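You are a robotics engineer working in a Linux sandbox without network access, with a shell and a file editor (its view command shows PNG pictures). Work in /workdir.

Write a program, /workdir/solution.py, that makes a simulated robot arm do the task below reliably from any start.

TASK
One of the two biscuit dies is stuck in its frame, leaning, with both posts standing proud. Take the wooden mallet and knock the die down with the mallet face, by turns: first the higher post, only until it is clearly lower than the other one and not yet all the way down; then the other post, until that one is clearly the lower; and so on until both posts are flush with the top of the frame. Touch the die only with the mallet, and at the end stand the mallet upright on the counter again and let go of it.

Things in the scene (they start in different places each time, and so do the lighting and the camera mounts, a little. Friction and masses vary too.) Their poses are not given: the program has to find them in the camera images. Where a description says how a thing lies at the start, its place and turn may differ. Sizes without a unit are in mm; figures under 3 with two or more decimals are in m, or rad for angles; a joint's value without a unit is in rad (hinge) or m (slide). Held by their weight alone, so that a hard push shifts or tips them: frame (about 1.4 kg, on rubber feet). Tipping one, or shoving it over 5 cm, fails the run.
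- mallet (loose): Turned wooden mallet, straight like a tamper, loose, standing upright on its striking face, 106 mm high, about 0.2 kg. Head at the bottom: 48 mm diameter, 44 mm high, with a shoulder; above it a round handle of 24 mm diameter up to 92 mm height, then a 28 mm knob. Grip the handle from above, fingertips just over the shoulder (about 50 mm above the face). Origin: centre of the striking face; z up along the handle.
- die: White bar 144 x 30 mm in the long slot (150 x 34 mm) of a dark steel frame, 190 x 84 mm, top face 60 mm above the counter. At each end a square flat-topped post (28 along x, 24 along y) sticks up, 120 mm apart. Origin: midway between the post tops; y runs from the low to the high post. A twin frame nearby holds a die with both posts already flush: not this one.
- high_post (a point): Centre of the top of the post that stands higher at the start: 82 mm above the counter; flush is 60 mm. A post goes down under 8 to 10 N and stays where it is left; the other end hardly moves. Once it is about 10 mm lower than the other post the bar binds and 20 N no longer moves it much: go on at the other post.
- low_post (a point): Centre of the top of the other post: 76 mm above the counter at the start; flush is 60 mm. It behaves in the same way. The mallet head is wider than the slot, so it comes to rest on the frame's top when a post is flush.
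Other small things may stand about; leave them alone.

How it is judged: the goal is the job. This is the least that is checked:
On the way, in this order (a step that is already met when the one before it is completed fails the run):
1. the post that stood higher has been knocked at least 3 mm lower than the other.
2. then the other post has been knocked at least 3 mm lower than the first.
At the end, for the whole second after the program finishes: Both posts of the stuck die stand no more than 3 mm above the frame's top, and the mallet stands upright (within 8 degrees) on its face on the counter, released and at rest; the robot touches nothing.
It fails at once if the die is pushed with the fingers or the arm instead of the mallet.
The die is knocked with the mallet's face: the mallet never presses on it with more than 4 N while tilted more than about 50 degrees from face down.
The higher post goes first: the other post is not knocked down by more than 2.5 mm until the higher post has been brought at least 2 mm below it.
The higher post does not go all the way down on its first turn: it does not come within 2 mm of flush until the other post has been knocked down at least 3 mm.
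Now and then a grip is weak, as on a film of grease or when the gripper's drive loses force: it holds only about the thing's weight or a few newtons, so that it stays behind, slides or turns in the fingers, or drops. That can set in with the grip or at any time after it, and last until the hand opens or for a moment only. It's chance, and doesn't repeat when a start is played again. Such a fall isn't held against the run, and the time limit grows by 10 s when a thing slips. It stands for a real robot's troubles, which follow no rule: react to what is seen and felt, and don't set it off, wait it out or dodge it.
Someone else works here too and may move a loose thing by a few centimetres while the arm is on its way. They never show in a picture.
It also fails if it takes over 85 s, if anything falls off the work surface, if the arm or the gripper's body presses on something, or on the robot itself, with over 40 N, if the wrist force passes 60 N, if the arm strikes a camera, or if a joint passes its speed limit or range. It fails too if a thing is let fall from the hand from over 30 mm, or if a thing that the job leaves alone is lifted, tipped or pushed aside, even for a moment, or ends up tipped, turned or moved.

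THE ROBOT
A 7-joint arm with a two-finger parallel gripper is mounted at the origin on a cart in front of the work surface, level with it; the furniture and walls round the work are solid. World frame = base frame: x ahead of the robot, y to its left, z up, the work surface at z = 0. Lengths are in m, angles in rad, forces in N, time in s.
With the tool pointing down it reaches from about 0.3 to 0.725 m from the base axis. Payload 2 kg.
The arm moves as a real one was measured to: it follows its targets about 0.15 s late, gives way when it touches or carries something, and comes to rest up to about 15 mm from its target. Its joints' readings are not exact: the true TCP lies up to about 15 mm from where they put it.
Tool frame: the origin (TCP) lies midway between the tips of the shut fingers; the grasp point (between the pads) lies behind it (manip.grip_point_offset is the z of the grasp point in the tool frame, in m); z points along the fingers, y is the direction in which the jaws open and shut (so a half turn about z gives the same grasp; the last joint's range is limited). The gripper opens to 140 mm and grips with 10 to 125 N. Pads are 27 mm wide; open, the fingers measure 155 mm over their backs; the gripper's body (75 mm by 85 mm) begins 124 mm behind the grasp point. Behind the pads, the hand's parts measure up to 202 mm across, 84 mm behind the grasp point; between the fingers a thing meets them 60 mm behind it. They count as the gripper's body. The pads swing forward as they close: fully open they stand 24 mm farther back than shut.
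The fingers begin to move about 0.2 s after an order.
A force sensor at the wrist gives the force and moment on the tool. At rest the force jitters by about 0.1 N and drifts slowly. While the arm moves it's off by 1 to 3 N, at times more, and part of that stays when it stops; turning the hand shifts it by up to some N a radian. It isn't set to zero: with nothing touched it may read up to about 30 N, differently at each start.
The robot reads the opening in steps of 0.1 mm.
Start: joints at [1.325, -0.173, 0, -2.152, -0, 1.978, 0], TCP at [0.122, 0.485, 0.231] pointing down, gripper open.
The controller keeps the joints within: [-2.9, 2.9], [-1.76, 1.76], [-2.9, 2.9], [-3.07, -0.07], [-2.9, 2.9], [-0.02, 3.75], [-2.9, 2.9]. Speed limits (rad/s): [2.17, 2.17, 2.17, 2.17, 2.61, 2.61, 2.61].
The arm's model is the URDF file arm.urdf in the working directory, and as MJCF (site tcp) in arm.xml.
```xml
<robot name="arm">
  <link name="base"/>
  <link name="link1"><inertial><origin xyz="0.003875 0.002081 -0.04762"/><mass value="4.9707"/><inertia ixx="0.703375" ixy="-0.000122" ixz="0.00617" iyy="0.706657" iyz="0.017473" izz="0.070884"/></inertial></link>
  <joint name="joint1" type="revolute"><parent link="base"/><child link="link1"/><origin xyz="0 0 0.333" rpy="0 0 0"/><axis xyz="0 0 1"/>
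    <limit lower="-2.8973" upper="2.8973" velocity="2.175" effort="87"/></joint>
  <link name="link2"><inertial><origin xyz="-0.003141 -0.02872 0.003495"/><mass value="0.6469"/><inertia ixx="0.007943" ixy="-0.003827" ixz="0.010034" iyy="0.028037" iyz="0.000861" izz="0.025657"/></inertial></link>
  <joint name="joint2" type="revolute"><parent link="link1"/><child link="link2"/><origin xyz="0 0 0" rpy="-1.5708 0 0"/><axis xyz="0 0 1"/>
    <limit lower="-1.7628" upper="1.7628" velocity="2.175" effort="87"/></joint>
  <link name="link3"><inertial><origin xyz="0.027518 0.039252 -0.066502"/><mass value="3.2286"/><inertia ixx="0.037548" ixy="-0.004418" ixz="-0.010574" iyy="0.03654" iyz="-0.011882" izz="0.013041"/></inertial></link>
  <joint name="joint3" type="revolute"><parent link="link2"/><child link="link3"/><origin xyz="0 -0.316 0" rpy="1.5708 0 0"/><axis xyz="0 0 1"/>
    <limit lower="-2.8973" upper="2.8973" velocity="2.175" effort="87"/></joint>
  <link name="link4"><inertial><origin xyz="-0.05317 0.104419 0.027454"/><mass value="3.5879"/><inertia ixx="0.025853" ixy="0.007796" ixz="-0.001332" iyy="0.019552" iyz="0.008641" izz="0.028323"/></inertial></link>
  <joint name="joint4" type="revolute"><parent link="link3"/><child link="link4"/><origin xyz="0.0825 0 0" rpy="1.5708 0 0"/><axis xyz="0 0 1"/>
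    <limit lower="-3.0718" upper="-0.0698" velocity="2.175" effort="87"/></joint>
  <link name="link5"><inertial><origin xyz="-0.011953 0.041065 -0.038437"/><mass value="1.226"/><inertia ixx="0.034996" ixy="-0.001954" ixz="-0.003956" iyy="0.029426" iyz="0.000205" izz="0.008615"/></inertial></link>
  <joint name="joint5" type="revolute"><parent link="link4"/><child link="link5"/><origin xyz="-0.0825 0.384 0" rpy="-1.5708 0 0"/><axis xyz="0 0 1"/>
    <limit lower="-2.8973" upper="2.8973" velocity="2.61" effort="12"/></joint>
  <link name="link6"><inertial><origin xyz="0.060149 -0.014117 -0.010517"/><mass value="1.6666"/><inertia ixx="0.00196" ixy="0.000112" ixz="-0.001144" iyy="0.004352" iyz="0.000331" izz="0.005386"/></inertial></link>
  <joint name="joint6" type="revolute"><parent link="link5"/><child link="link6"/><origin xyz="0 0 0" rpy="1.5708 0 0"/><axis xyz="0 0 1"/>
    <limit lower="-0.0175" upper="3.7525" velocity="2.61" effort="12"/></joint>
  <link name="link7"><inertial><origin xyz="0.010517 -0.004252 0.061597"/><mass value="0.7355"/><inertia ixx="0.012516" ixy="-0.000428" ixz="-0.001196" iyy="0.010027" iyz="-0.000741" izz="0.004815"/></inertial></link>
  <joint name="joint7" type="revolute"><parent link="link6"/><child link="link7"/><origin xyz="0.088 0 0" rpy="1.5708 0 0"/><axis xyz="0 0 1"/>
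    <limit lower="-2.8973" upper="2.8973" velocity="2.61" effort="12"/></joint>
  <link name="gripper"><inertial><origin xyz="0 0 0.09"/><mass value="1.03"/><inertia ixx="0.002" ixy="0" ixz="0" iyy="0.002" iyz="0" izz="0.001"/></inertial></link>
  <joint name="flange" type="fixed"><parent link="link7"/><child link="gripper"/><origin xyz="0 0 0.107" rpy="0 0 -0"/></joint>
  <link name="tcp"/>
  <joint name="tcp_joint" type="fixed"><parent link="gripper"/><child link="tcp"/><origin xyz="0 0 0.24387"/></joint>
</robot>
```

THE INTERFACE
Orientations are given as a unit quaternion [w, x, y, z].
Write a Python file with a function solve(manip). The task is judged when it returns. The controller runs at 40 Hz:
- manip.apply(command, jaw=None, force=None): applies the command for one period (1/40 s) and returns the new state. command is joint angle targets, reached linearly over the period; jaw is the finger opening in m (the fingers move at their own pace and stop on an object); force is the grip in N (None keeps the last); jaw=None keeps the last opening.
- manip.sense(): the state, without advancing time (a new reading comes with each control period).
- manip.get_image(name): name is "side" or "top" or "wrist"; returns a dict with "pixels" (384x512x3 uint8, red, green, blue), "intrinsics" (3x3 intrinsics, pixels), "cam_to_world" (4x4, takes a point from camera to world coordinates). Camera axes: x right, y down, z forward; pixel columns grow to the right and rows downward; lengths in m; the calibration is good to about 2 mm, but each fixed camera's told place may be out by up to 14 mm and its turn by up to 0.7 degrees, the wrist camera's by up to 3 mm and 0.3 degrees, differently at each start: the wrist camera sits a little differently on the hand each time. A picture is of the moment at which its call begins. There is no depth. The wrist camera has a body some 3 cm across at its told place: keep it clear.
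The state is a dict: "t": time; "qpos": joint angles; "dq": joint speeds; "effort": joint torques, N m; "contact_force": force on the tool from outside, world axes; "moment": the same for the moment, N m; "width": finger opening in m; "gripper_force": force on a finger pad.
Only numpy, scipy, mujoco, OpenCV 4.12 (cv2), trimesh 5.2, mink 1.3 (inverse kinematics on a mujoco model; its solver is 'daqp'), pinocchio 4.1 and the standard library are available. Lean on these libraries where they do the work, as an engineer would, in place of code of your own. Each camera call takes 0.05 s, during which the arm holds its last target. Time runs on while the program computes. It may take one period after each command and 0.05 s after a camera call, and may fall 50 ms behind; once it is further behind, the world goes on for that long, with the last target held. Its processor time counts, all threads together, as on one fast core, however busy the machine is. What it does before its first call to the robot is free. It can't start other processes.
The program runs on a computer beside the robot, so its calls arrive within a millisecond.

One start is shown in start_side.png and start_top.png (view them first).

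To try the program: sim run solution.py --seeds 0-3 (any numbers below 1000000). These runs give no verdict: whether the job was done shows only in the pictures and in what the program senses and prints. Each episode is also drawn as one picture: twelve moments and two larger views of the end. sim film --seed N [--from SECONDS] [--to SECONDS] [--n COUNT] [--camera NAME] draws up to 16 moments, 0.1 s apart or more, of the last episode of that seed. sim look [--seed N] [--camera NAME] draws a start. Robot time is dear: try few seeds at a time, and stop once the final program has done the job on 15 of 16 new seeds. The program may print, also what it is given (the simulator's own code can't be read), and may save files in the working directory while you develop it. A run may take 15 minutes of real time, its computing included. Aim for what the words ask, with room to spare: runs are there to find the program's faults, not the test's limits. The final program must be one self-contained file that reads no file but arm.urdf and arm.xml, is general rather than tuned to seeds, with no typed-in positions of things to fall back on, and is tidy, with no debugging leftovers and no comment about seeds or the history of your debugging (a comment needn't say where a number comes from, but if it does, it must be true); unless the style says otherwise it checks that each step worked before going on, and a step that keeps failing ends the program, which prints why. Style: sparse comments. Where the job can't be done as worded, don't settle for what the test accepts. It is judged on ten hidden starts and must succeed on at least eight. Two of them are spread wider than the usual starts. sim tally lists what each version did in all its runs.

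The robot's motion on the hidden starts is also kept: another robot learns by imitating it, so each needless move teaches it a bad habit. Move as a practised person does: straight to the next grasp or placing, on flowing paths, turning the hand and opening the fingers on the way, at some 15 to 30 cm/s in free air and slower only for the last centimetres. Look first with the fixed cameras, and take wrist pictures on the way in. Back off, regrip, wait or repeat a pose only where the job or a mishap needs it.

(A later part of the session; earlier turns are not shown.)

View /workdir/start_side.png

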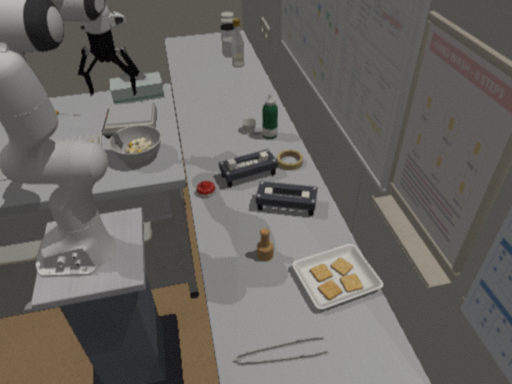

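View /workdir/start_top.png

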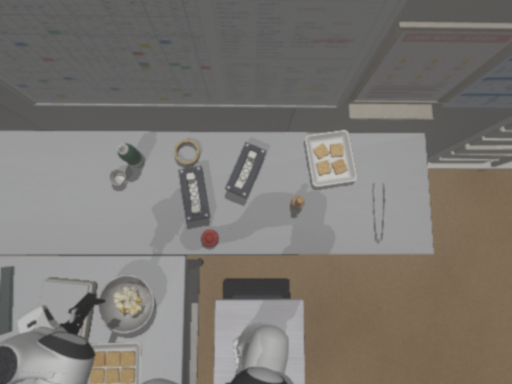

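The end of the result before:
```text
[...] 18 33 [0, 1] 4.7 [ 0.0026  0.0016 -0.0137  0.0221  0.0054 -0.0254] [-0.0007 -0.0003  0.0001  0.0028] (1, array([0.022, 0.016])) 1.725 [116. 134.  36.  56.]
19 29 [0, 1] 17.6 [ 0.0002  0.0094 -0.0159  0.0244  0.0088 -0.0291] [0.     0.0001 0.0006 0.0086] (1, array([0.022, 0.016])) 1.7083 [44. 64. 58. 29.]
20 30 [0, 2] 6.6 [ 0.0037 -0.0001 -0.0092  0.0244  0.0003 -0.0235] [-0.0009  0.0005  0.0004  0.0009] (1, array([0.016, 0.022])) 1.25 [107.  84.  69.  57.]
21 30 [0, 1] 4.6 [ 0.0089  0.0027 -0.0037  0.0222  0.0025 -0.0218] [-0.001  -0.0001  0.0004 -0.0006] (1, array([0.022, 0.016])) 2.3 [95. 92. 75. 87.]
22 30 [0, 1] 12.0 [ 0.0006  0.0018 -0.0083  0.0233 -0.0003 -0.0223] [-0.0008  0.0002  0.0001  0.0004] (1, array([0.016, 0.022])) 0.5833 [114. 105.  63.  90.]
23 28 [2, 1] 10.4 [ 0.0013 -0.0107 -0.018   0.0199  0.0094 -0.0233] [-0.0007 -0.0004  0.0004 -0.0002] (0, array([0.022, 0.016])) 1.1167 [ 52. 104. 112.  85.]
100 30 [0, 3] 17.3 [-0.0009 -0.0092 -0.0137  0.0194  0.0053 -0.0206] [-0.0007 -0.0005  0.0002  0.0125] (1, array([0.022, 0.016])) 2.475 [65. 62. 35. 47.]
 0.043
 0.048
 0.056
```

```bash
cd /workdir && awk 'length>120' solution.py; md5sum solution.py; sim run solution.py --seeds 200-203
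```

```text
462f7f0552394061b83340a996f8b788  solution.py
seed 200: ran (17.09 s, 0.14 s of it while the program computed)
  peaks (forces smoothed over 0.04 s; joint_speed as a share of its limit): {'wrist_N': 10.85, 'joint_speed': 0.51}
  printed:
    Knocked; the posts stand 5 and 16 mm proud.
    Knocked; the posts stand 5 and 0 mm proud.
    Knocked; the posts stand 0 and 0 mm proud.
    The die is flush and the mallet stands on the counter.
seed 201: ran (14.14 s, 0.14 s of it while the program computed)
  peaks (forces smoothed over 0.04 s; joint_speed as a share of its limit): {'wrist_N': 12.72, 'joint_speed': 0.31}
  printed:
    Knocked; the posts stand 16 and 6 mm proud.
    Knocked; the posts stand 0 and 6 mm proud.
    Knocked; the posts stand 0 and 0 mm proud.
    The die is flush and the mallet stands on the counter.
seed 202: ran (14.47 s, 0.15 s of it while the program computed)
  peaks (forces smoothed over 0.04 s; joint_speed as a share of its limit): {'wrist_N': 12.28, 'joint_speed': 0.47}
  printed:
    Knocked; the posts stand 16 and 5 mm proud.
    Knocked; the posts stand 0 and 5 mm proud.
    Knocked; the posts stand 0 and 0 mm proud.
    The die is flush and the mallet stands on the counter.
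seed 203: ran (16.27 s, 0.19 s of it while the program computed)
  peaks (forces smoothed over 0.04 s; joint_speed as a share of its limit): {'wrist_N': 11.09, 'joint_speed': 0.46}; upsets: ['frame was moved 23 mm at 2.8 s']
  printed:
    Knocked; the posts stand 16 and 6 mm proud.
    Knocked; the posts stand 0 and 6 mm proud.
    Knocked; the posts stand 0 and 0 mm proud.
    The die is flush and the mallet stands on the counter.
seed 200 drawn, picture: /workdir/pics/film_60_200.png
seed 201 drawn, picture: /workdir/pics/film_60_201.png
seed 202 drawn, picture: /workdir/pics/film_60_202.png
seed 203 drawn, picture: /workdir/pics/film_60_203.png
4 run
```

```bash
cd /workdir && sim run solution.py --seeds 204-207
```

```text
seed 204: ran (15.82 s, 0.15 s of it while the program computed)
  peaks (forces smoothed over 0.04 s; joint_speed as a share of its limit): {'wrist_N': 11.7, 'joint_speed': 0.53}
  printed:
    Knocked; the posts stand 5 and 16 mm proud.
    Knocked; the posts stand 5 and 0 mm proud.
    Knocked; the posts stand 0 and 0 mm proud.
    The die is flush and the mallet stands on the counter.
seed 205: ran (15.24 s, 0.14 s of it while the program computed)
  peaks (forces smoothed over 0.04 s; joint_speed as a share of its limit): {'wrist_N': 12.22, 'joint_speed': 0.42}; upsets: ['frame was moved 21 mm at 2.1 s']
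  printed:
    Knocked; the posts stand 16 and 6 mm proud.
    Knocked; the posts stand 0 and 6 mm proud.
    Knocked; the posts stand 0 and 0 mm proud.
    The die is flush and the mallet stands on the counter.
seed 206: ran (14.02 s, 0.14 s of it while the program computed)
  peaks (forces smoothed over 0.04 s; joint_speed as a share of its limit): {'wrist_N': 11.93, 'joint_speed': 0.43}; upsets: ['frame was moved 22 mm at 3.6 s']
  printed:
    Knocked; the posts stand 16 and 6 mm proud.
    Knocked; the posts stand 0 and 6 mm proud.
    Knocked; the posts stand 0 and 0 mm proud.
    The die is flush and the mallet stands on the counter.
seed 207: ran (15.06 s, 0.13 s of it while the program computed)
  peaks (forces smoothed over 0.04 s; joint_speed as a share of its limit): {'wrist_N': 11.56, 'joint_speed': 0.35}; upsets: ['frame was moved 16 mm at 2.2 s']
  printed:
    Knocked; the posts stand 16 and 6 mm proud.
    Knocked; the posts stand 0 and 6 mm proud.
    Knocked; the posts stand 0 and 0 mm proud.
    The die is flush and the mallet stands on the counter.
seed 204 drawn, picture: /workdir/pics/film_64_204.png
seed 205 drawn, picture: /workdir/pics/film_64_205.png
seed 206 drawn, picture: /workdir/pics/film_64_206.png
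seed 207 drawn, picture: /workdir/pics/film_64_207.png
4 run
```

```bash
cd /workdir && sim run solution.py --seeds 208-211
```

```text
seed 208: ran (16.97 s, 0.14 s of it while the program computed)
  peaks (forces smoothed over 0.04 s; joint_speed as a share of its limit): {'wrist_N': 13.26, 'joint_speed': 0.29}
  printed:
    Knocked; the posts stand 16 and 5 mm proud.
    Knocked; the posts stand 0 and 5 mm proud.
    Knocked; the posts stand 0 and 0 mm proud.
    The die is flush and the mallet stands on the counter.
seed 209: ran (15.37 s, 0.14 s of it while the program computed)
  peaks (forces smoothed over 0.04 s; joint_speed as a share of its limit): {'wrist_N': 11.77, 'joint_speed': 0.32}
  printed:
    Knocked; the posts stand 5 and 16 mm proud.
    Knocked; the posts stand 5 and 0 mm proud.
    Knocked; the posts stand 0 and 0 mm proud.
    The die is flush and the mallet stands on the counter.
seed 210: ran (18.12 s, 0.14 s of it while the program computed)
  peaks (forces smoothed over 0.04 s; joint_speed as a share of its limit): {'wrist_N': 12.39, 'joint_speed': 0.33}; upsets: ['frame was moved 23 mm at 1.8 s']
  printed:
    Knocked; the posts stand 16 and 7 mm proud.
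    Knocked; the posts stand 0 and 7 mm proud.
    Knocked; the posts stand 0 and 0 mm proud.
    The die is flush and the mallet stands on the counter.
seed 211: ran (18.21 s, 0.13 s of it while the program computed)
  peaks (forces smoothed over 0.04 s; joint_speed as a share of its limit): {'wrist_N': 11.34, 'joint_speed': 0.31}; upsets: ['frame was moved 22 mm at 2.5 s']
  printed:
    Knocked; the posts stand 16 and 6 mm proud.
    Knocked; the posts stand 0 and 6 mm proud.
    Knocked; the posts stand 0 and 0 mm proud.
    The die is flush and the mallet stands on the counter.
seed 208 drawn, picture: /workdir/pics/film_68_208.png
seed 209 drawn, picture: /workdir/pics/film_68_209.png
seed 210 drawn, picture: /workdir/pics/film_68_210.png
seed 211 drawn, picture: /workdir/pics/film_68_211.png
4 run
```

```bash
cd /workdir && sim run solution.py --seeds 212-215
```

```text
seed 212: ran (22.52 s, 0.14 s of it while the program computed)
  peaks (forces smoothed over 0.04 s; joint_speed as a share of its limit): {'wrist_N': 11.42, 'joint_speed': 0.4}
  printed:
    Knocked; the posts stand 6 and 16 mm proud.
    Knocked; the posts stand 6 and 0 mm proud.
    Knocked; the posts stand 0 and 0 mm proud.
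    The die is flush and the mallet stands on the counter.
seed 213: ran (20.4 s, 0.12 s of it while the program computed)
  peaks (forces smoothed over 0.04 s; joint_speed as a share of its limit): {'wrist_N': 12.84, 'joint_speed': 0.41}
  printed:
    Knocked; the posts stand 16 and 6 mm proud.
    Knocked; the posts stand 0 and 6 mm proud.
    Knocked; the posts stand 0 and 0 mm proud.
    The die is flush and the mallet stands on the counter.
seed 214: ran (18.5 s, 0.2 s of it while the program computed)
  peaks (forces smoothed over 0.04 s; joint_speed as a share of its limit): {'wrist_N': 12.1, 'joint_speed': 0.35}; upsets: ['frame was moved 24 mm at 2.5 s']
  printed:
    Knocked; the posts stand 6 and 16 mm proud.
    Knocked; the posts stand 6 and 0 mm proud.
    Knocked; the posts stand 0 and 0 mm proud.
    The die is flush and the mallet stands on the counter.
seed 215: ran (13.79 s, 0.19 s of it while the program computed)
  peaks (forces smoothed over 0.04 s; joint_speed as a share of its limit): {'wrist_N': 11.82, 'joint_speed': 0.39}; upsets: ['frame was moved 25 mm at 2.0 s']
  printed:
    Knocked; the posts stand 6 and 16 mm proud.
    Knocked; the posts stand 6 and 0 mm proud.
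    Knocked; the posts stand 0 and 0 mm proud.
    The die is flush and the mallet stands on the counter.
seed 212 drawn, picture: /workdir/pics/film_72_212.png
seed 213 drawn, picture: /workdir/pics/film_72_213.png
seed 214 drawn, picture: /workdir/pics/film_72_214.png
seed 215 drawn, picture: /workdir/pics/film_72_215.png
4 run
```

```bash
cd /workdir && python - <<'E'
import cv2,glob,numpy as np
I=[]
for s in range(200,216):
    im=cv2.imread(glob.glob(f'pics/film_*_{s}.png')[0])[675:,:600];im=cv2.resize(im,(480,360));I.append(cv2.putText(im,str(s),(400,25),0,.8,(0,0,255),2))
cv2.imwrite('pics/ends.png',np.vstack([np.hstack(I[i:i+4]) for i in range(0,16,4)]))
E
sim film --seed 212 --from 3.5 --to 20 --n 16 --camera wrist; sim film --seed 213 --from 3.5 --to 18 --n 16 --camera wrist; sim tally | tail -22
```

View /workdir/pics/ends.png

```text
picture: /workdir/pics/part_4_212.png
picture: /workdir/pics/part_5_213.png
versions 1-11: 38 runs
version 12, dev.py: 1 runs, on seeds 15; peak wrist force 6 N, highest fall 0 mm, largest shift of a thing to be left alone 0 mm
version 13, dev.py: 3 runs, on seeds 15-17; peak wrist force 13 N, highest fall 0 mm, largest shift of a thing to be left alone 0 mm
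version 14, dev.py: 1 runs, on seeds 18; peak wrist force 9 N, highest fall 44 mm, largest shift of a thing to be left alone 0 mm
version 15, dev.py: 1 runs, on seeds 18; peak wrist force 5 N, highest fall 39 mm, largest shift of a thing to be left alone 0 mm
version 16, dev.py: 1 runs, on seeds 18; peak wrist force 4 N, highest fall 52 mm, largest shift of a thing to be left alone 0 mm
version 17, dev.py: 1 runs, on seeds 19; peak wrist force 22 N, highest fall 53 mm, largest shift of a thing to be left alone 0 mm
version 18, dev.py: 1 runs, on seeds 20; peak wrist force 11 N, highest fall 6 mm, largest shift of a thing to be left alone 0 mm
version 19, dev.py: 1 runs, on seeds 21; peak wrist force 12 N, highest fall 0 mm, largest shift of a thing to be left alone 0 mm
version 20, dev.py: 2 runs, on seeds 22-23; peak wrist force 12 N, highest fall 0 mm, largest shift of a thing to be left alone 0 mm
version 21, solution.py: 4 runs, on seeds 100-103; peak wrist force 13 N, highest fall 0 mm, largest shift of a thing to be left alone 1 mm
version 22, dev.py: 2 runs, on seeds 10,100; peak wrist force 13 N, highest fall 0 mm, largest shift of a thing to be left alone 1 mm
version 23, solution.py as it stands: 16 runs, on seeds 200-215; peak wrist force 13 N, highest fall 0 mm, largest shift of a thing to be left alone 0 mm
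```

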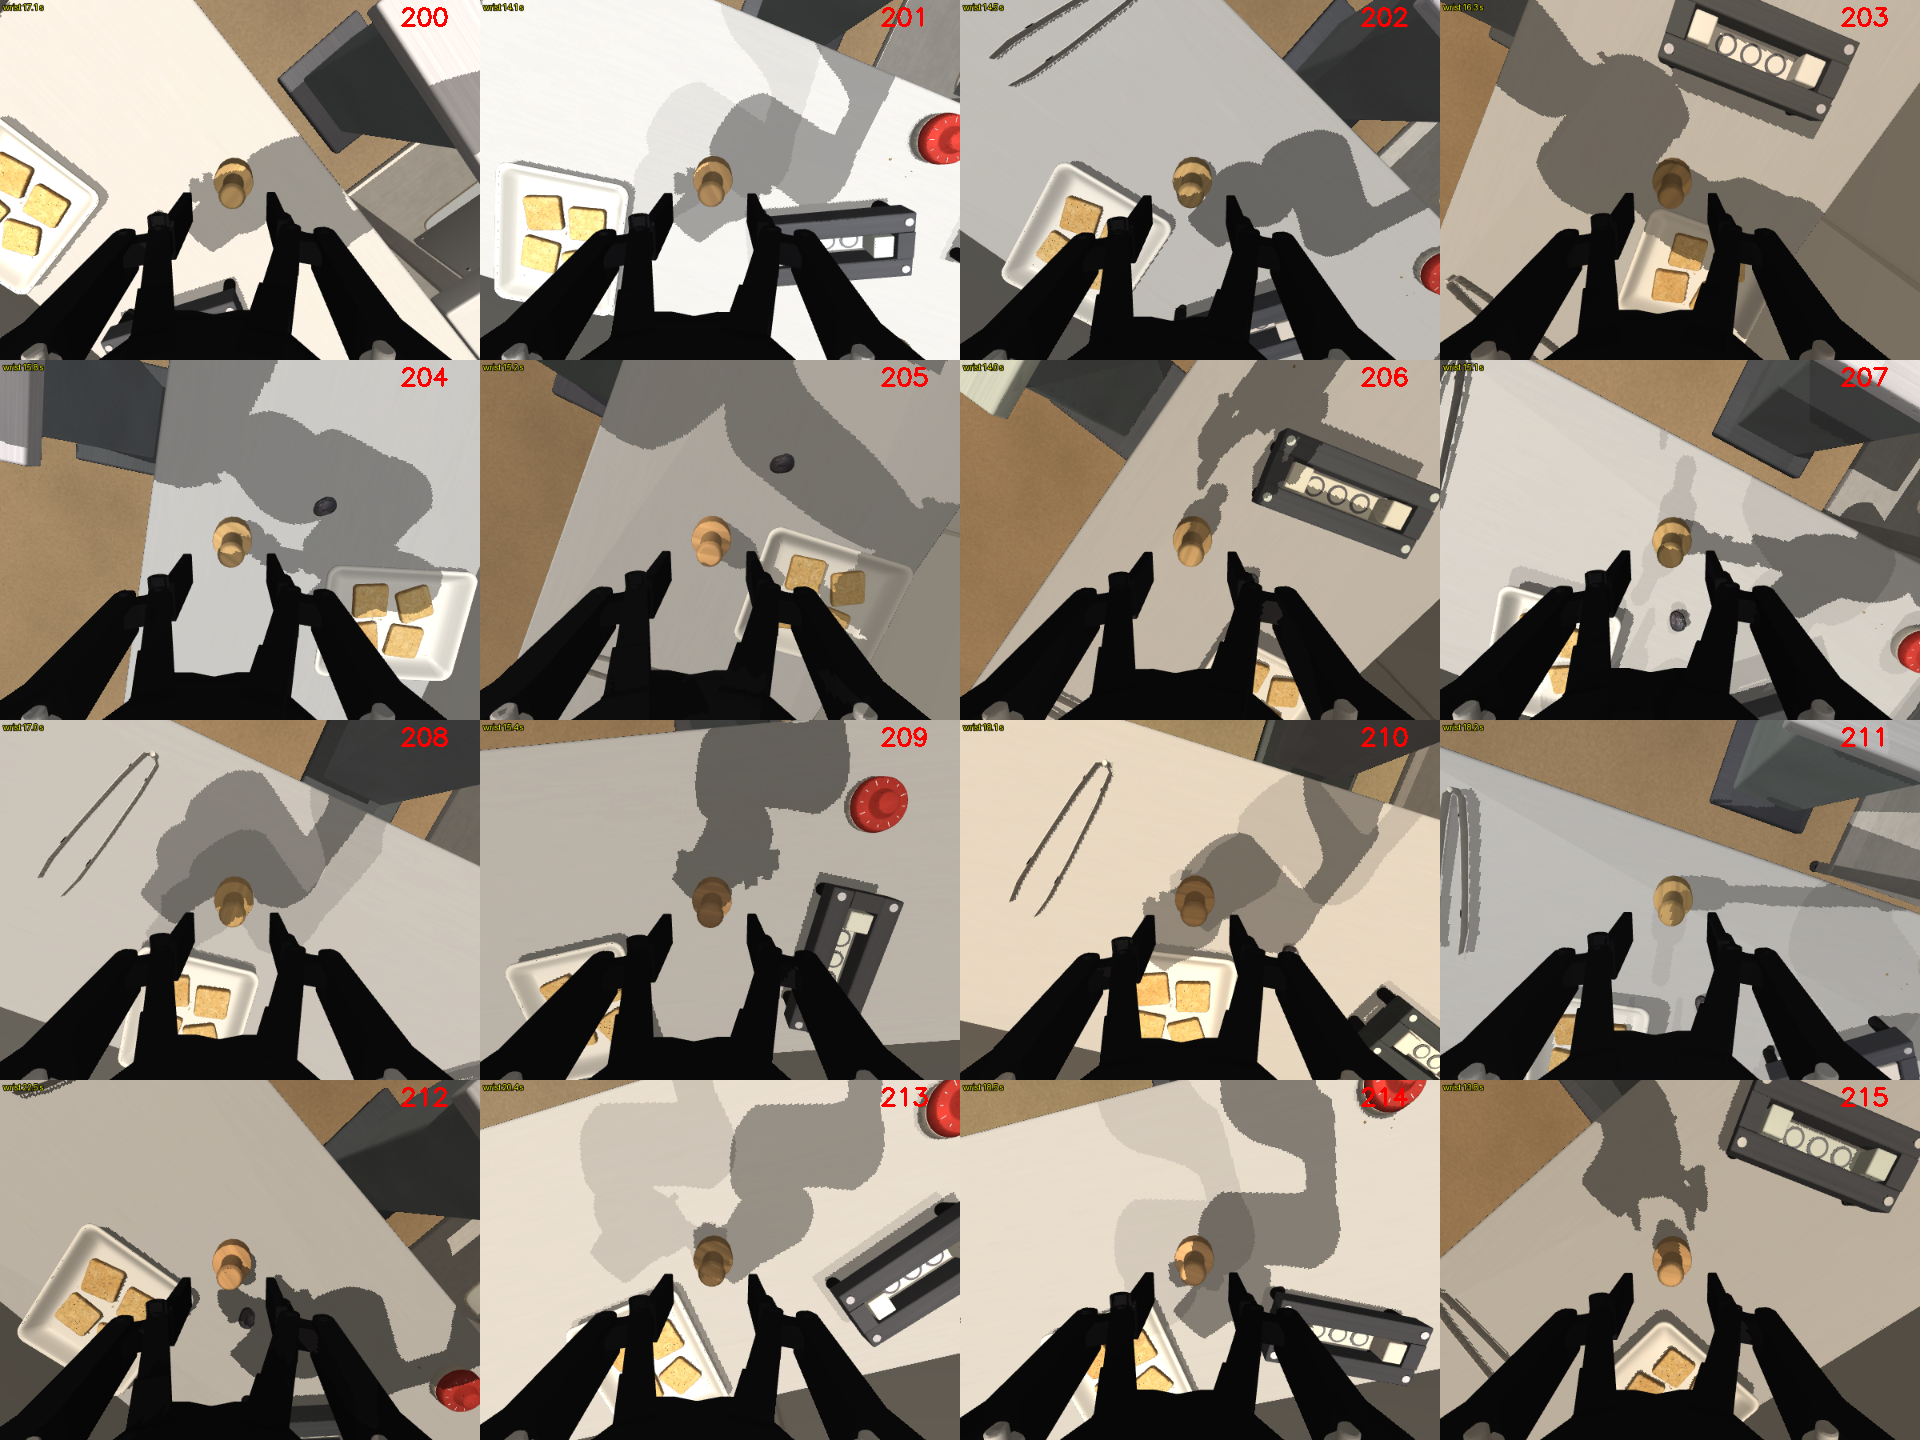

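View /workdir/pics/part_4_212.png

View /workdir/pics/part_5_213.png

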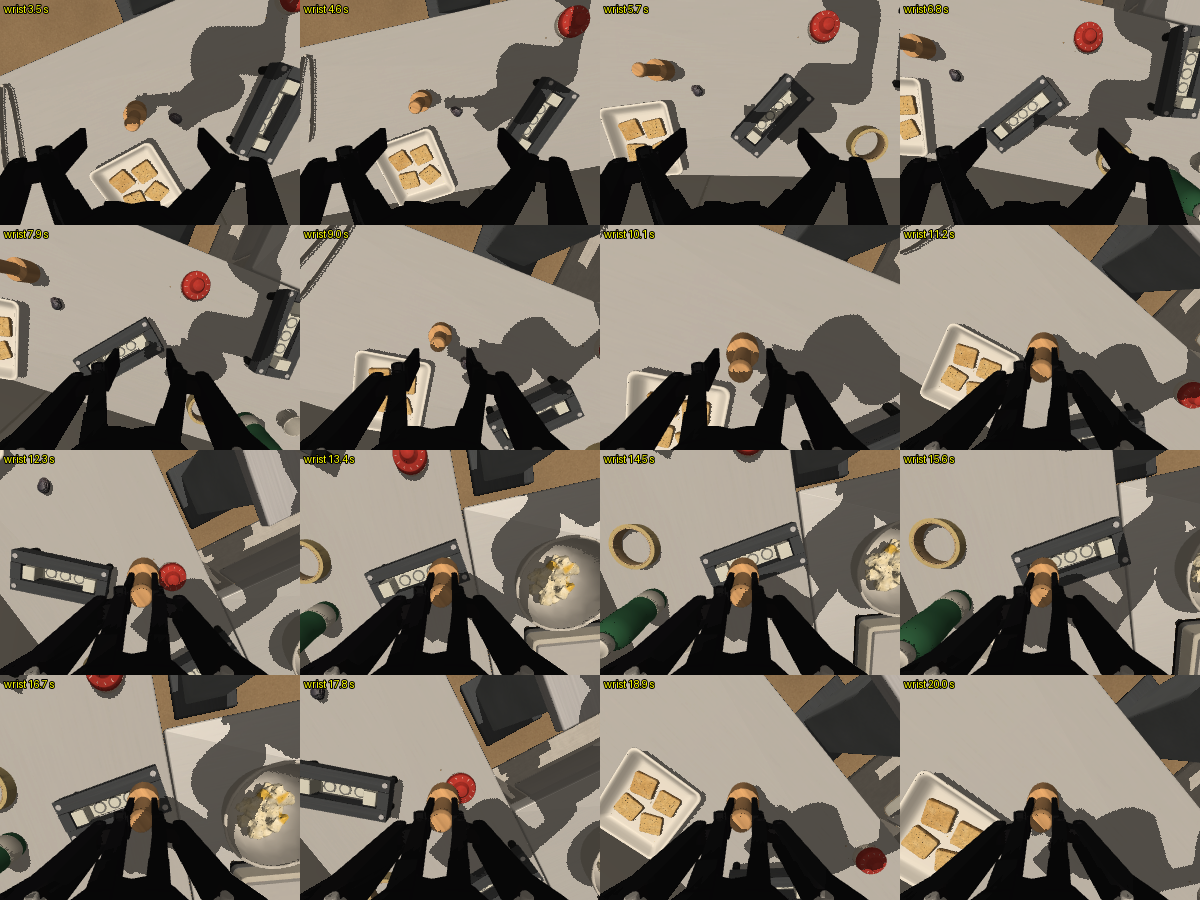

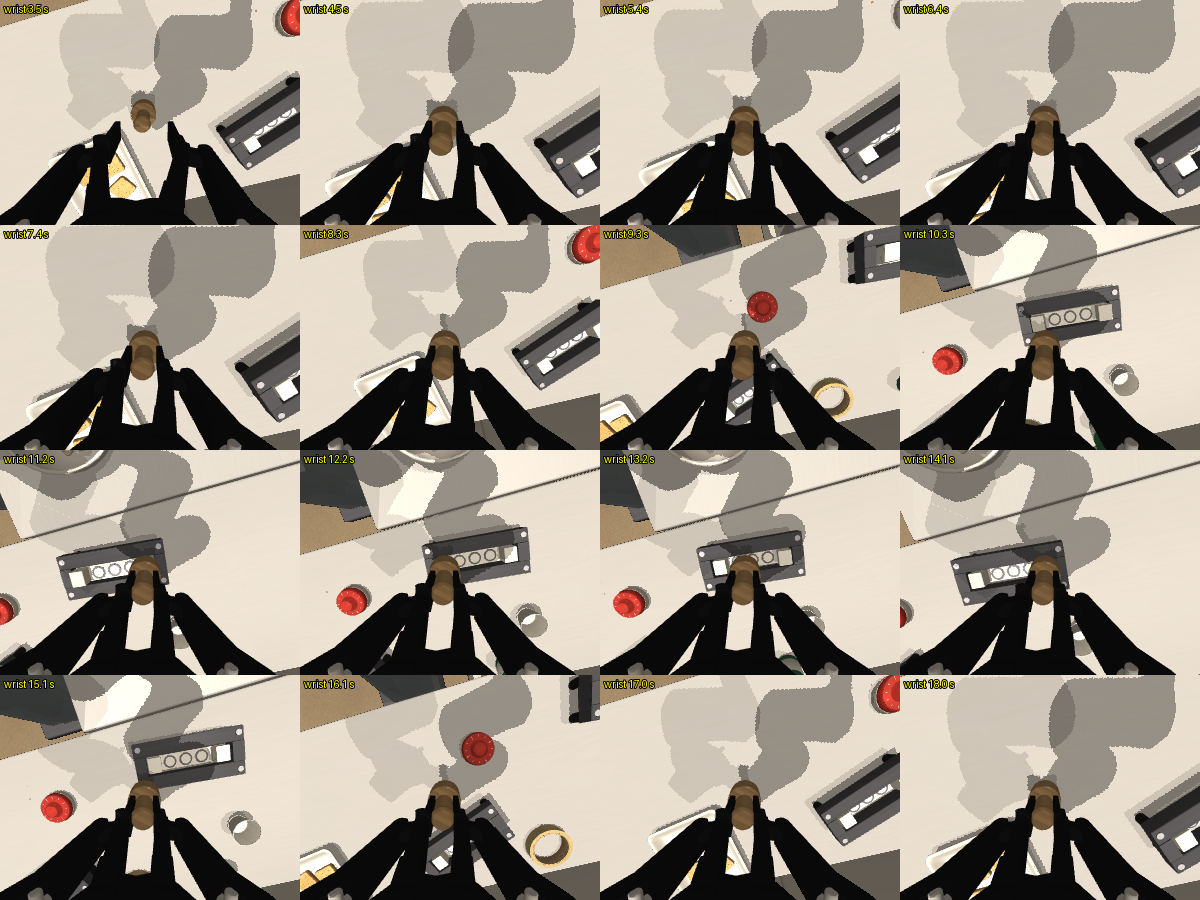

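```bash
cd /workdir && for s in 200 203 208 210 211 214; do sim film --seed $s --from 2.5 --to 15.5 --n 16 --camera wrist; done; sim film --seed 212 --from 0.3 --to 3.3 --n 12 --camera wrist
python - <<'E'
import cv2,glob,numpy as np
for n,g in (('a',(200,203,208)),('b',(210,211,214))):
    I=[]
    for s in g:
        im=cv2.imread(sorted(glob.glob(f'pics/part_*_{s}.png'))[-1]);rows=[im[i*225:(i+1)*225] for i in range(4)]
        im=cv2.resize(np.vstack([np.hstack(rows[:2]),np.hstack(rows[2:])]),(2000,375));I.append(cv2.putText(im,str(s),(1930,25),0,.8,(0,0,255),2))
    cv2.imwrite(f'pics/m{n}.png',np.vstack(I))
E
ls -t pics | head -4
```

View /workdir/pics/ma.png

View /workdir/pics/mb.png

```text
picture: /workdir/pics/part_6_200.png
picture: /workdir/pics/part_7_203.png
picture: /workdir/pics/part_8_208.png
picture: /workdir/pics/part_9_210.png
picture: /workdir/pics/part_10_211.png
picture: /workdir/pics/part_11_214.png
picture: /workdir/pics/part_12_212.png
mb.png
ma.png
part_12_212.png
part_11_214.png
```

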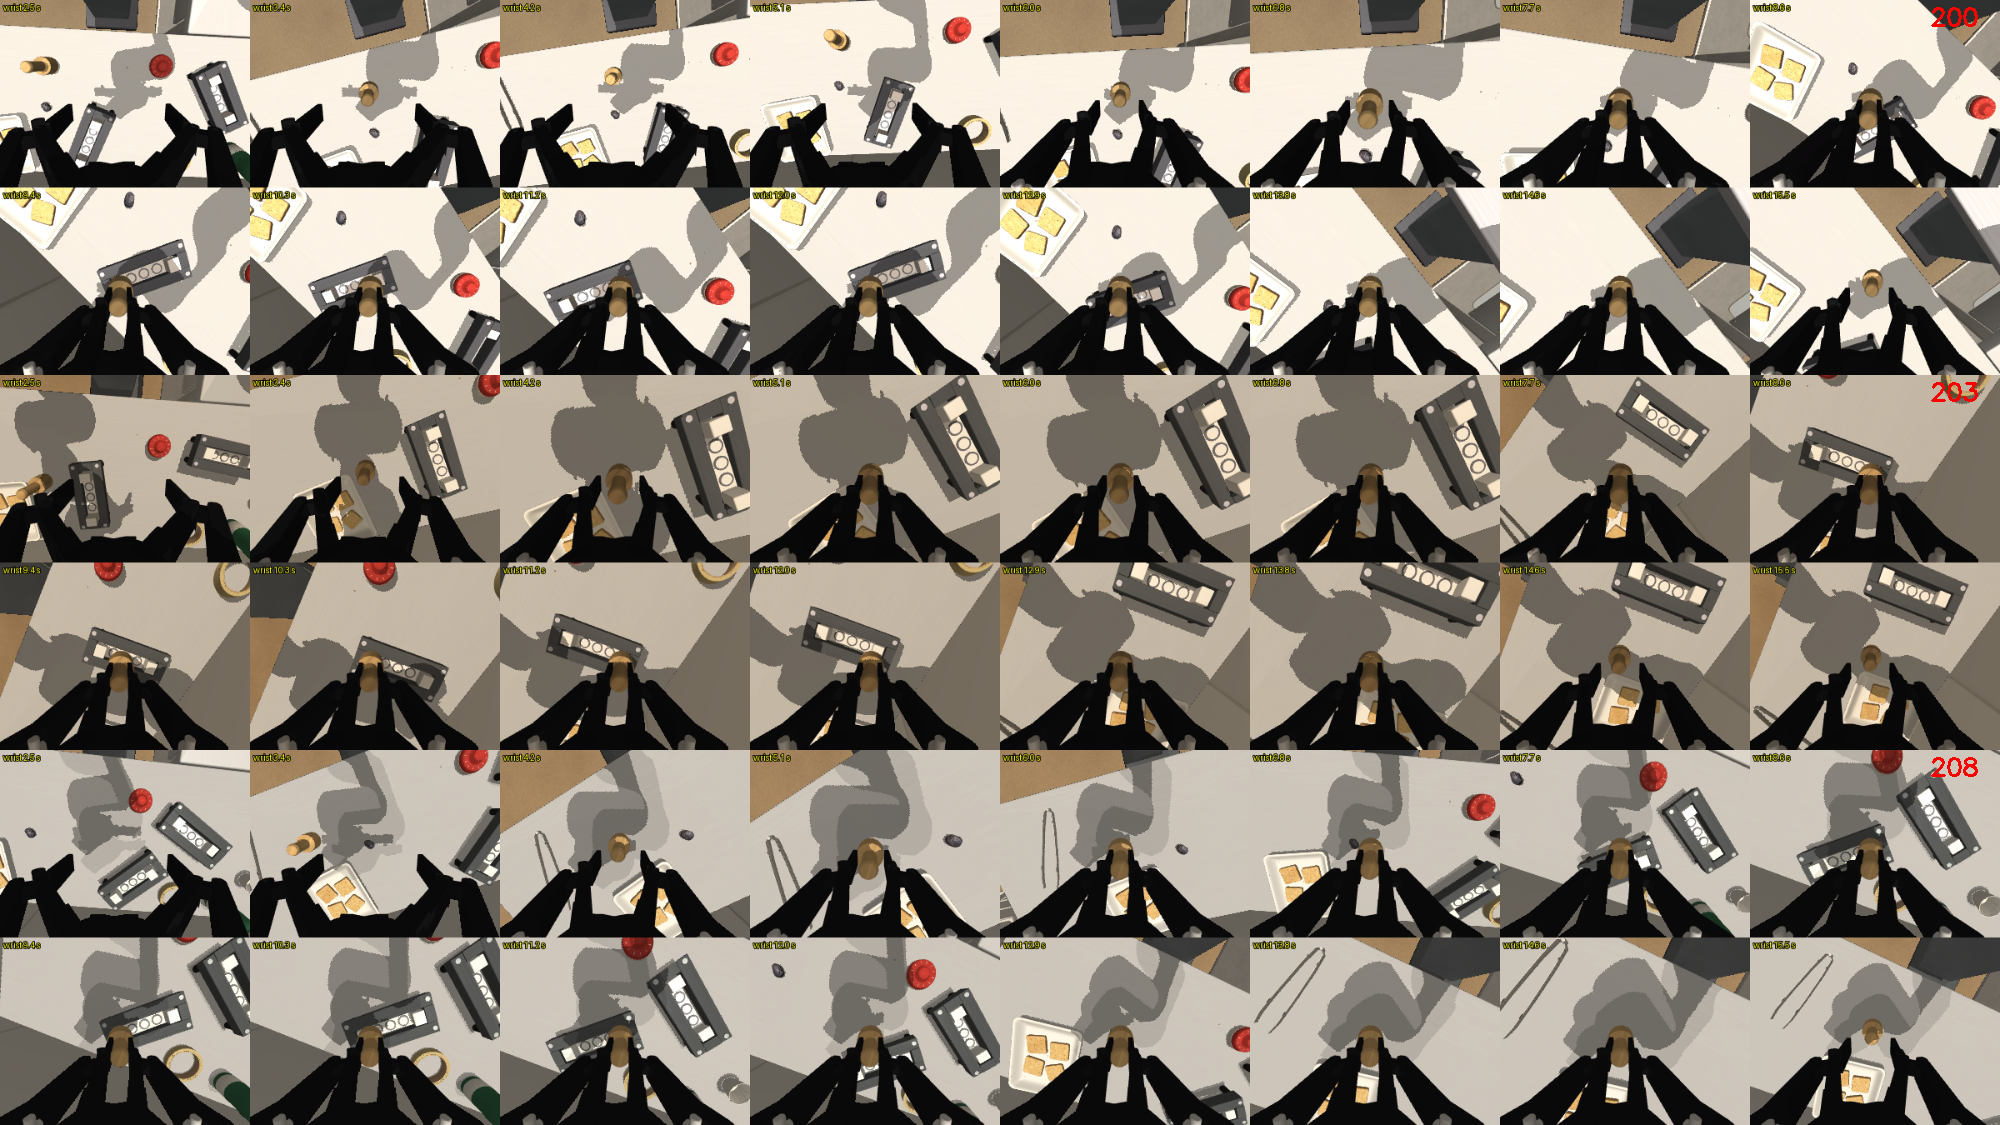

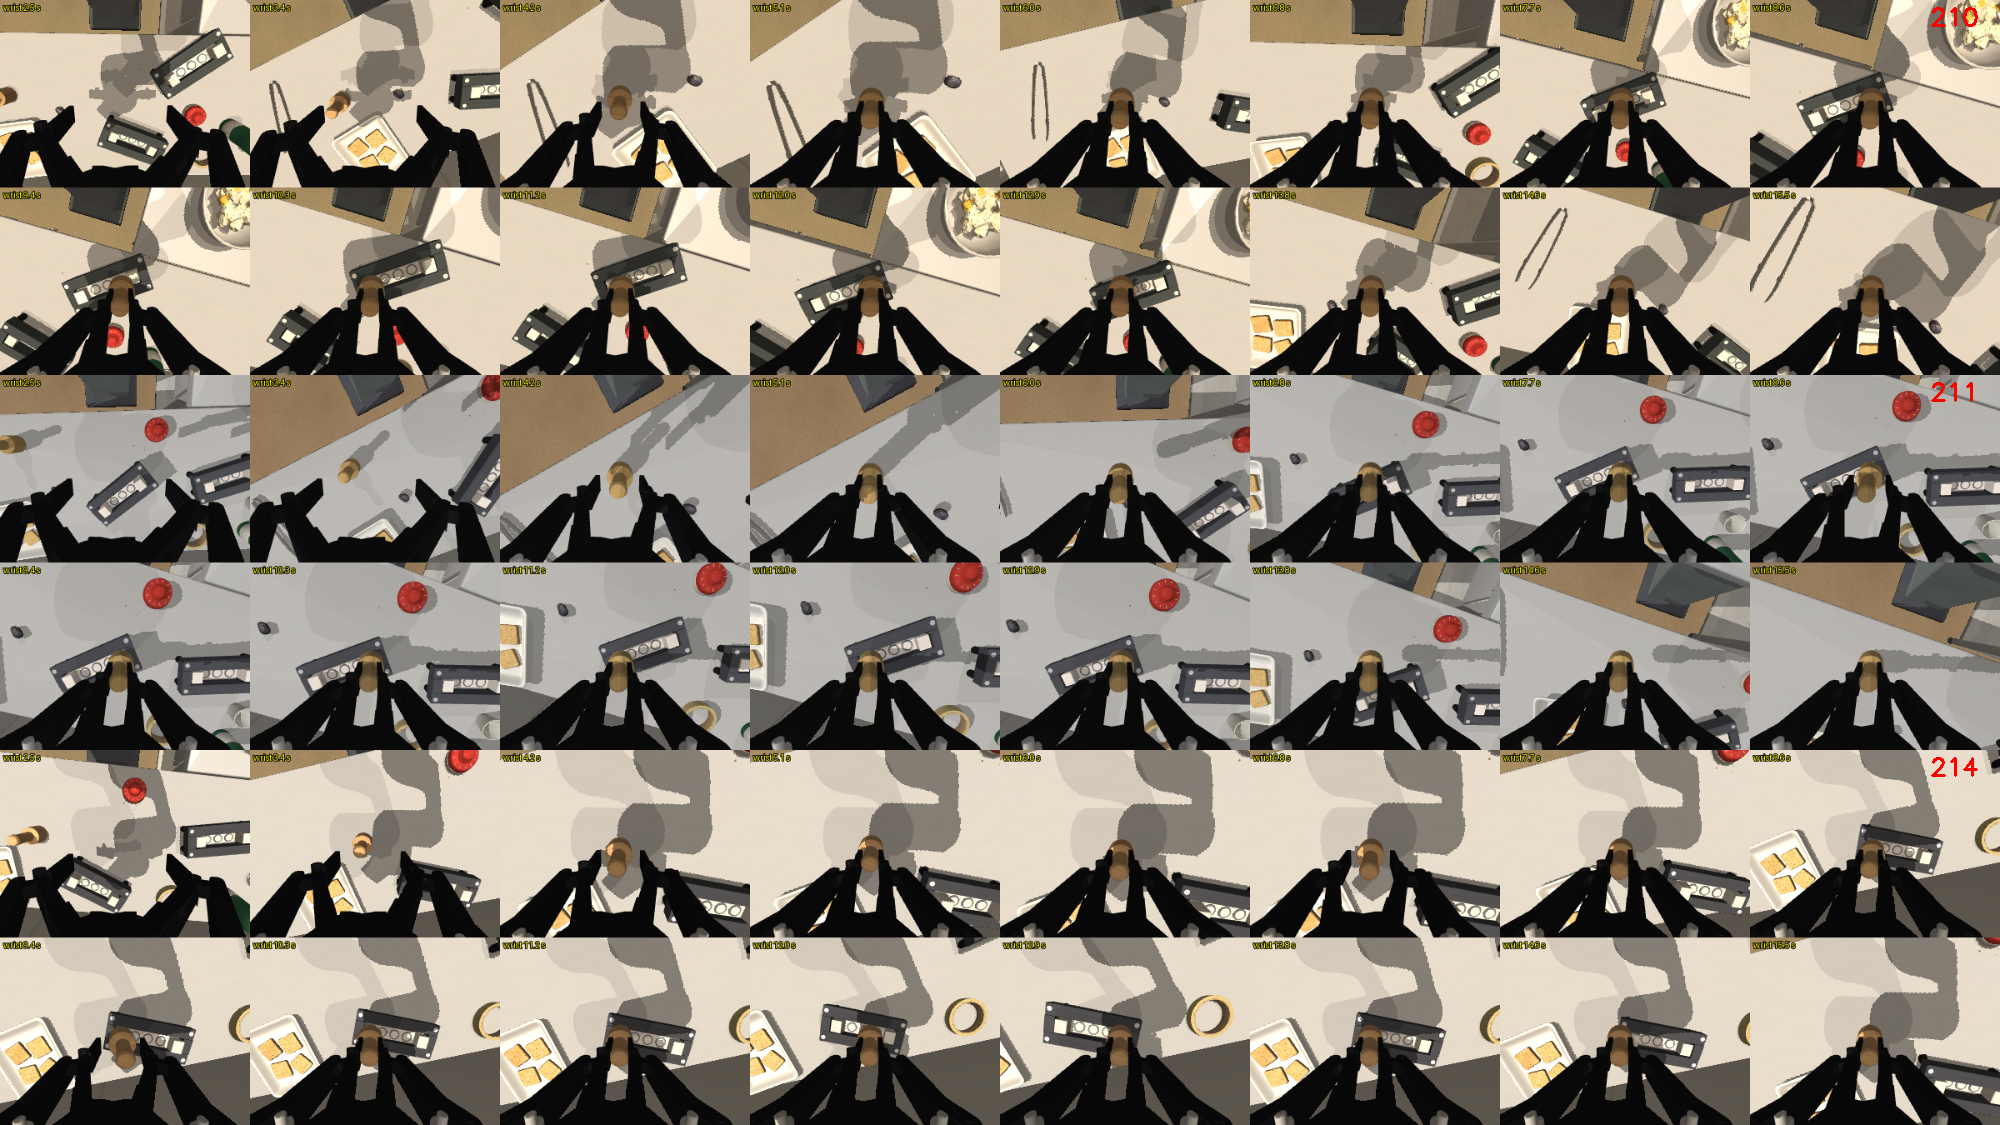

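```bash
cd /workdir && sim film --seed 211 --from 4.9 --to 7.9 --n 16 --camera wrist; sim film --seed 214 --from 7.1 --to 9.4 --n 16 --camera wrist; python - <<'E'
import cv2,glob,os,numpy as np
out=[]
for s in (211,214):
    f=max(glob.glob(f'pics/part_*_{s}.png'),key=os.path.getmtime);im=cv2.imread(f);print(f,im.shape)
    T=[im[r*225:(r+1)*225,c*300:(c+1)*300] for r in range(4) for c in range(4)]
    def tint(b):
        rgb=b[...,::-1];log=np.log(rgb.astype(np.float32)+4);rg,gb=log[...,0]-log[...,1],log[...,1]-log[...,2]
        pale=(rgb.mean(2)>60)&(abs(rg)<.12)&(abs(gb)<.16);return rg-np.median(rg[pale])+gb-np.median(gb[pale])
    ref=T[2];m=np.zeros((225,300),bool);m[100:165,120:170]=1;held=cv2.erode(np.uint8(m&(tint(ref)>.15)&(ref.mean(2)>22)),np.ones((3,3),np.uint8))>0
    print(held.sum(),[(int((tint(t)[held]<.1).sum()),round(float(np.percentile(tint(t)[held],1)),2)) for t in T])
    out+= [np.hstack([cv2.resize(t[90:175,110:180],None,fx=3,fy=3) for t in T[k:k+8]]) for k in (0,8)]
cv2.imwrite('pics/w.png',np.vstack(out))
E
```

View /workdir/pics/w.png

```text
picture: /workdir/pics/part_13_211.png
picture: /workdir/pics/part_14_214.png
pics/part_13_211.png (900, 1200, 3)
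847 [(0, 0.57), (0, 0.57), (0, 0.57), (0, 0.57), (0, 0.56), (0, 0.57), (0, 0.56), (0, 0.56), (0, 0.57), (9, 0.09), (14, 0.0), (14, 0.01), (14, 0.01), (14, 0.0), (14, 0.0), (14, 0.0)]
pics/part_14_214.png (900, 1200, 3)
847 [(0, 0.53), (0, 0.53), (0, 0.53), (0, 0.53), (0, 0.53), (0, 0.53), (0, 0.53), (0, 0.53), (0, 0.53), (3, 0.15), (5, 0.15), (5, 0.16), (1, 0.22), (0, 0.53), (115, -0.01), (69, -0.01)]
```

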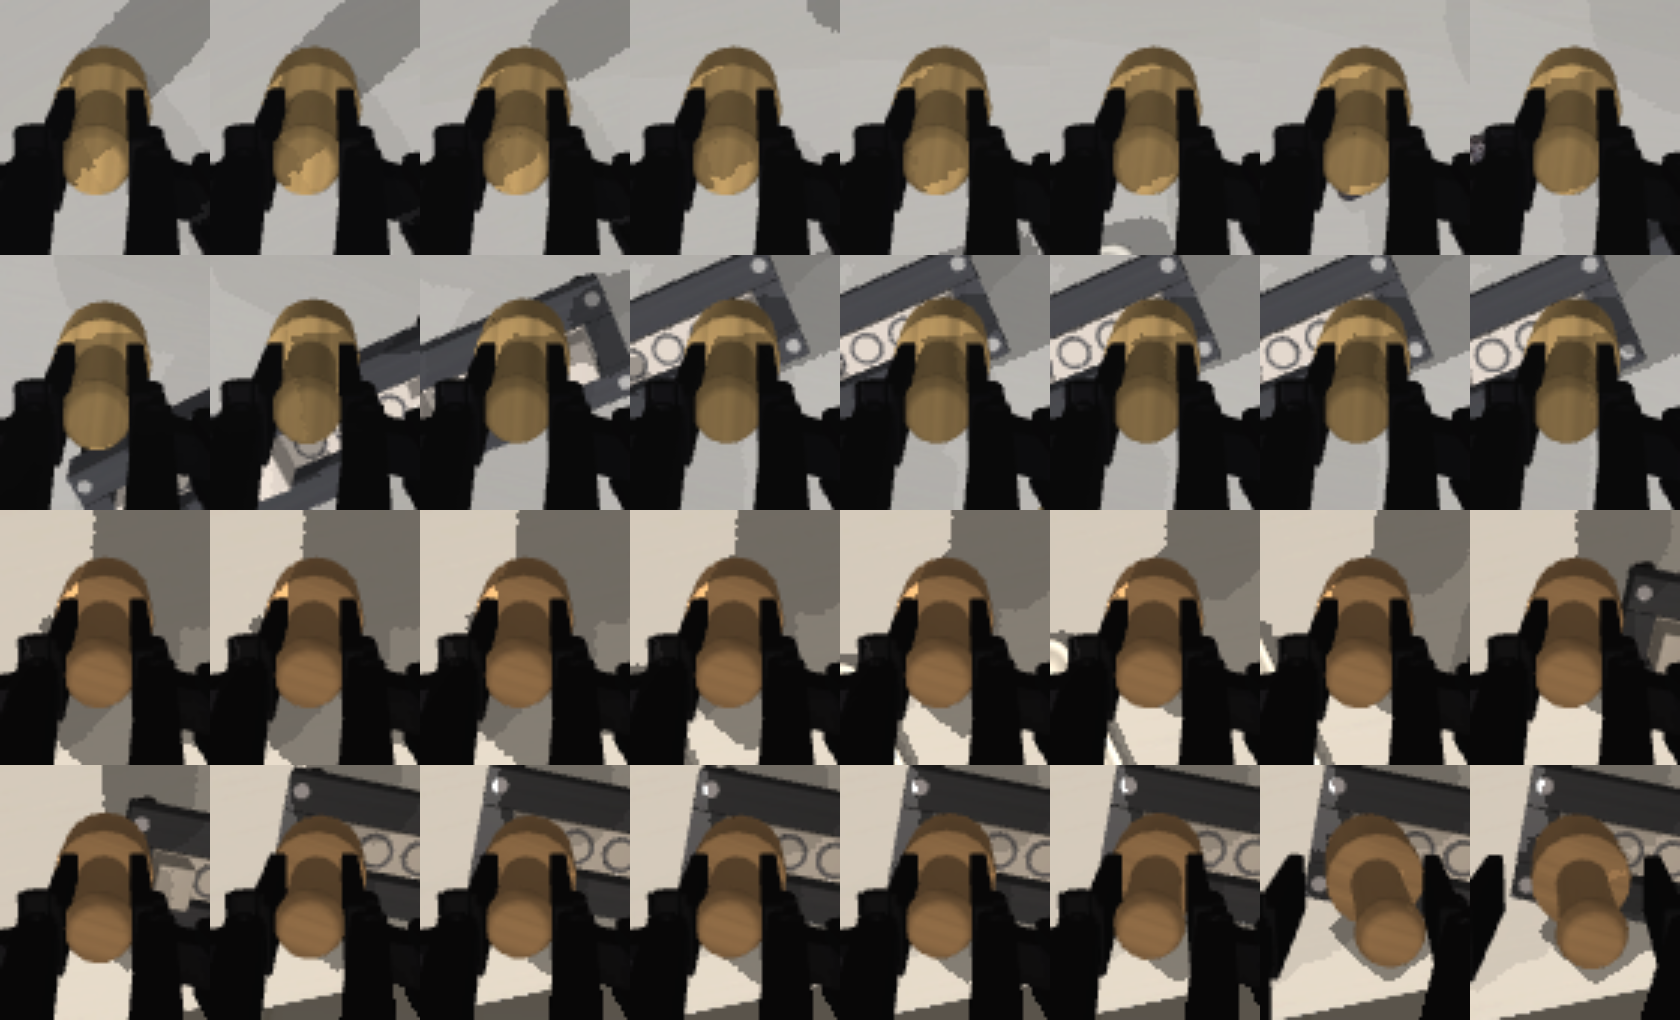

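```bash
cd /workdir && md5sum solution.py && wc -l solution.py && grep -niE 'seed|debug|#D|pickle|open\(' solution.py; python - <<'E'
import re,ast
src=open('solution.py').read();t=ast.parse(src)
names={n.name for n in ast.walk(t) if isinstance(n,(ast.FunctionDef,ast.ClassDef))}|set(re.findall(r'\b[A-Z][A-Z_]{2,}\b',src))
print([n for n in names if len(re.findall(r'\b'+n+r'\b',src))<2 and 'cv2.'+n not in src])
E
sim tally | tail -1
```

```text
462f7f0552394061b83340a996f8b788  solution.py
1067 solution.py
['ZYX']
version 23, solution.py as it stands: 16 runs, on seeds 200-215; peak wrist force 13 N, highest fall 0 mm, largest shift of a thing to be left alone 0 mm
```

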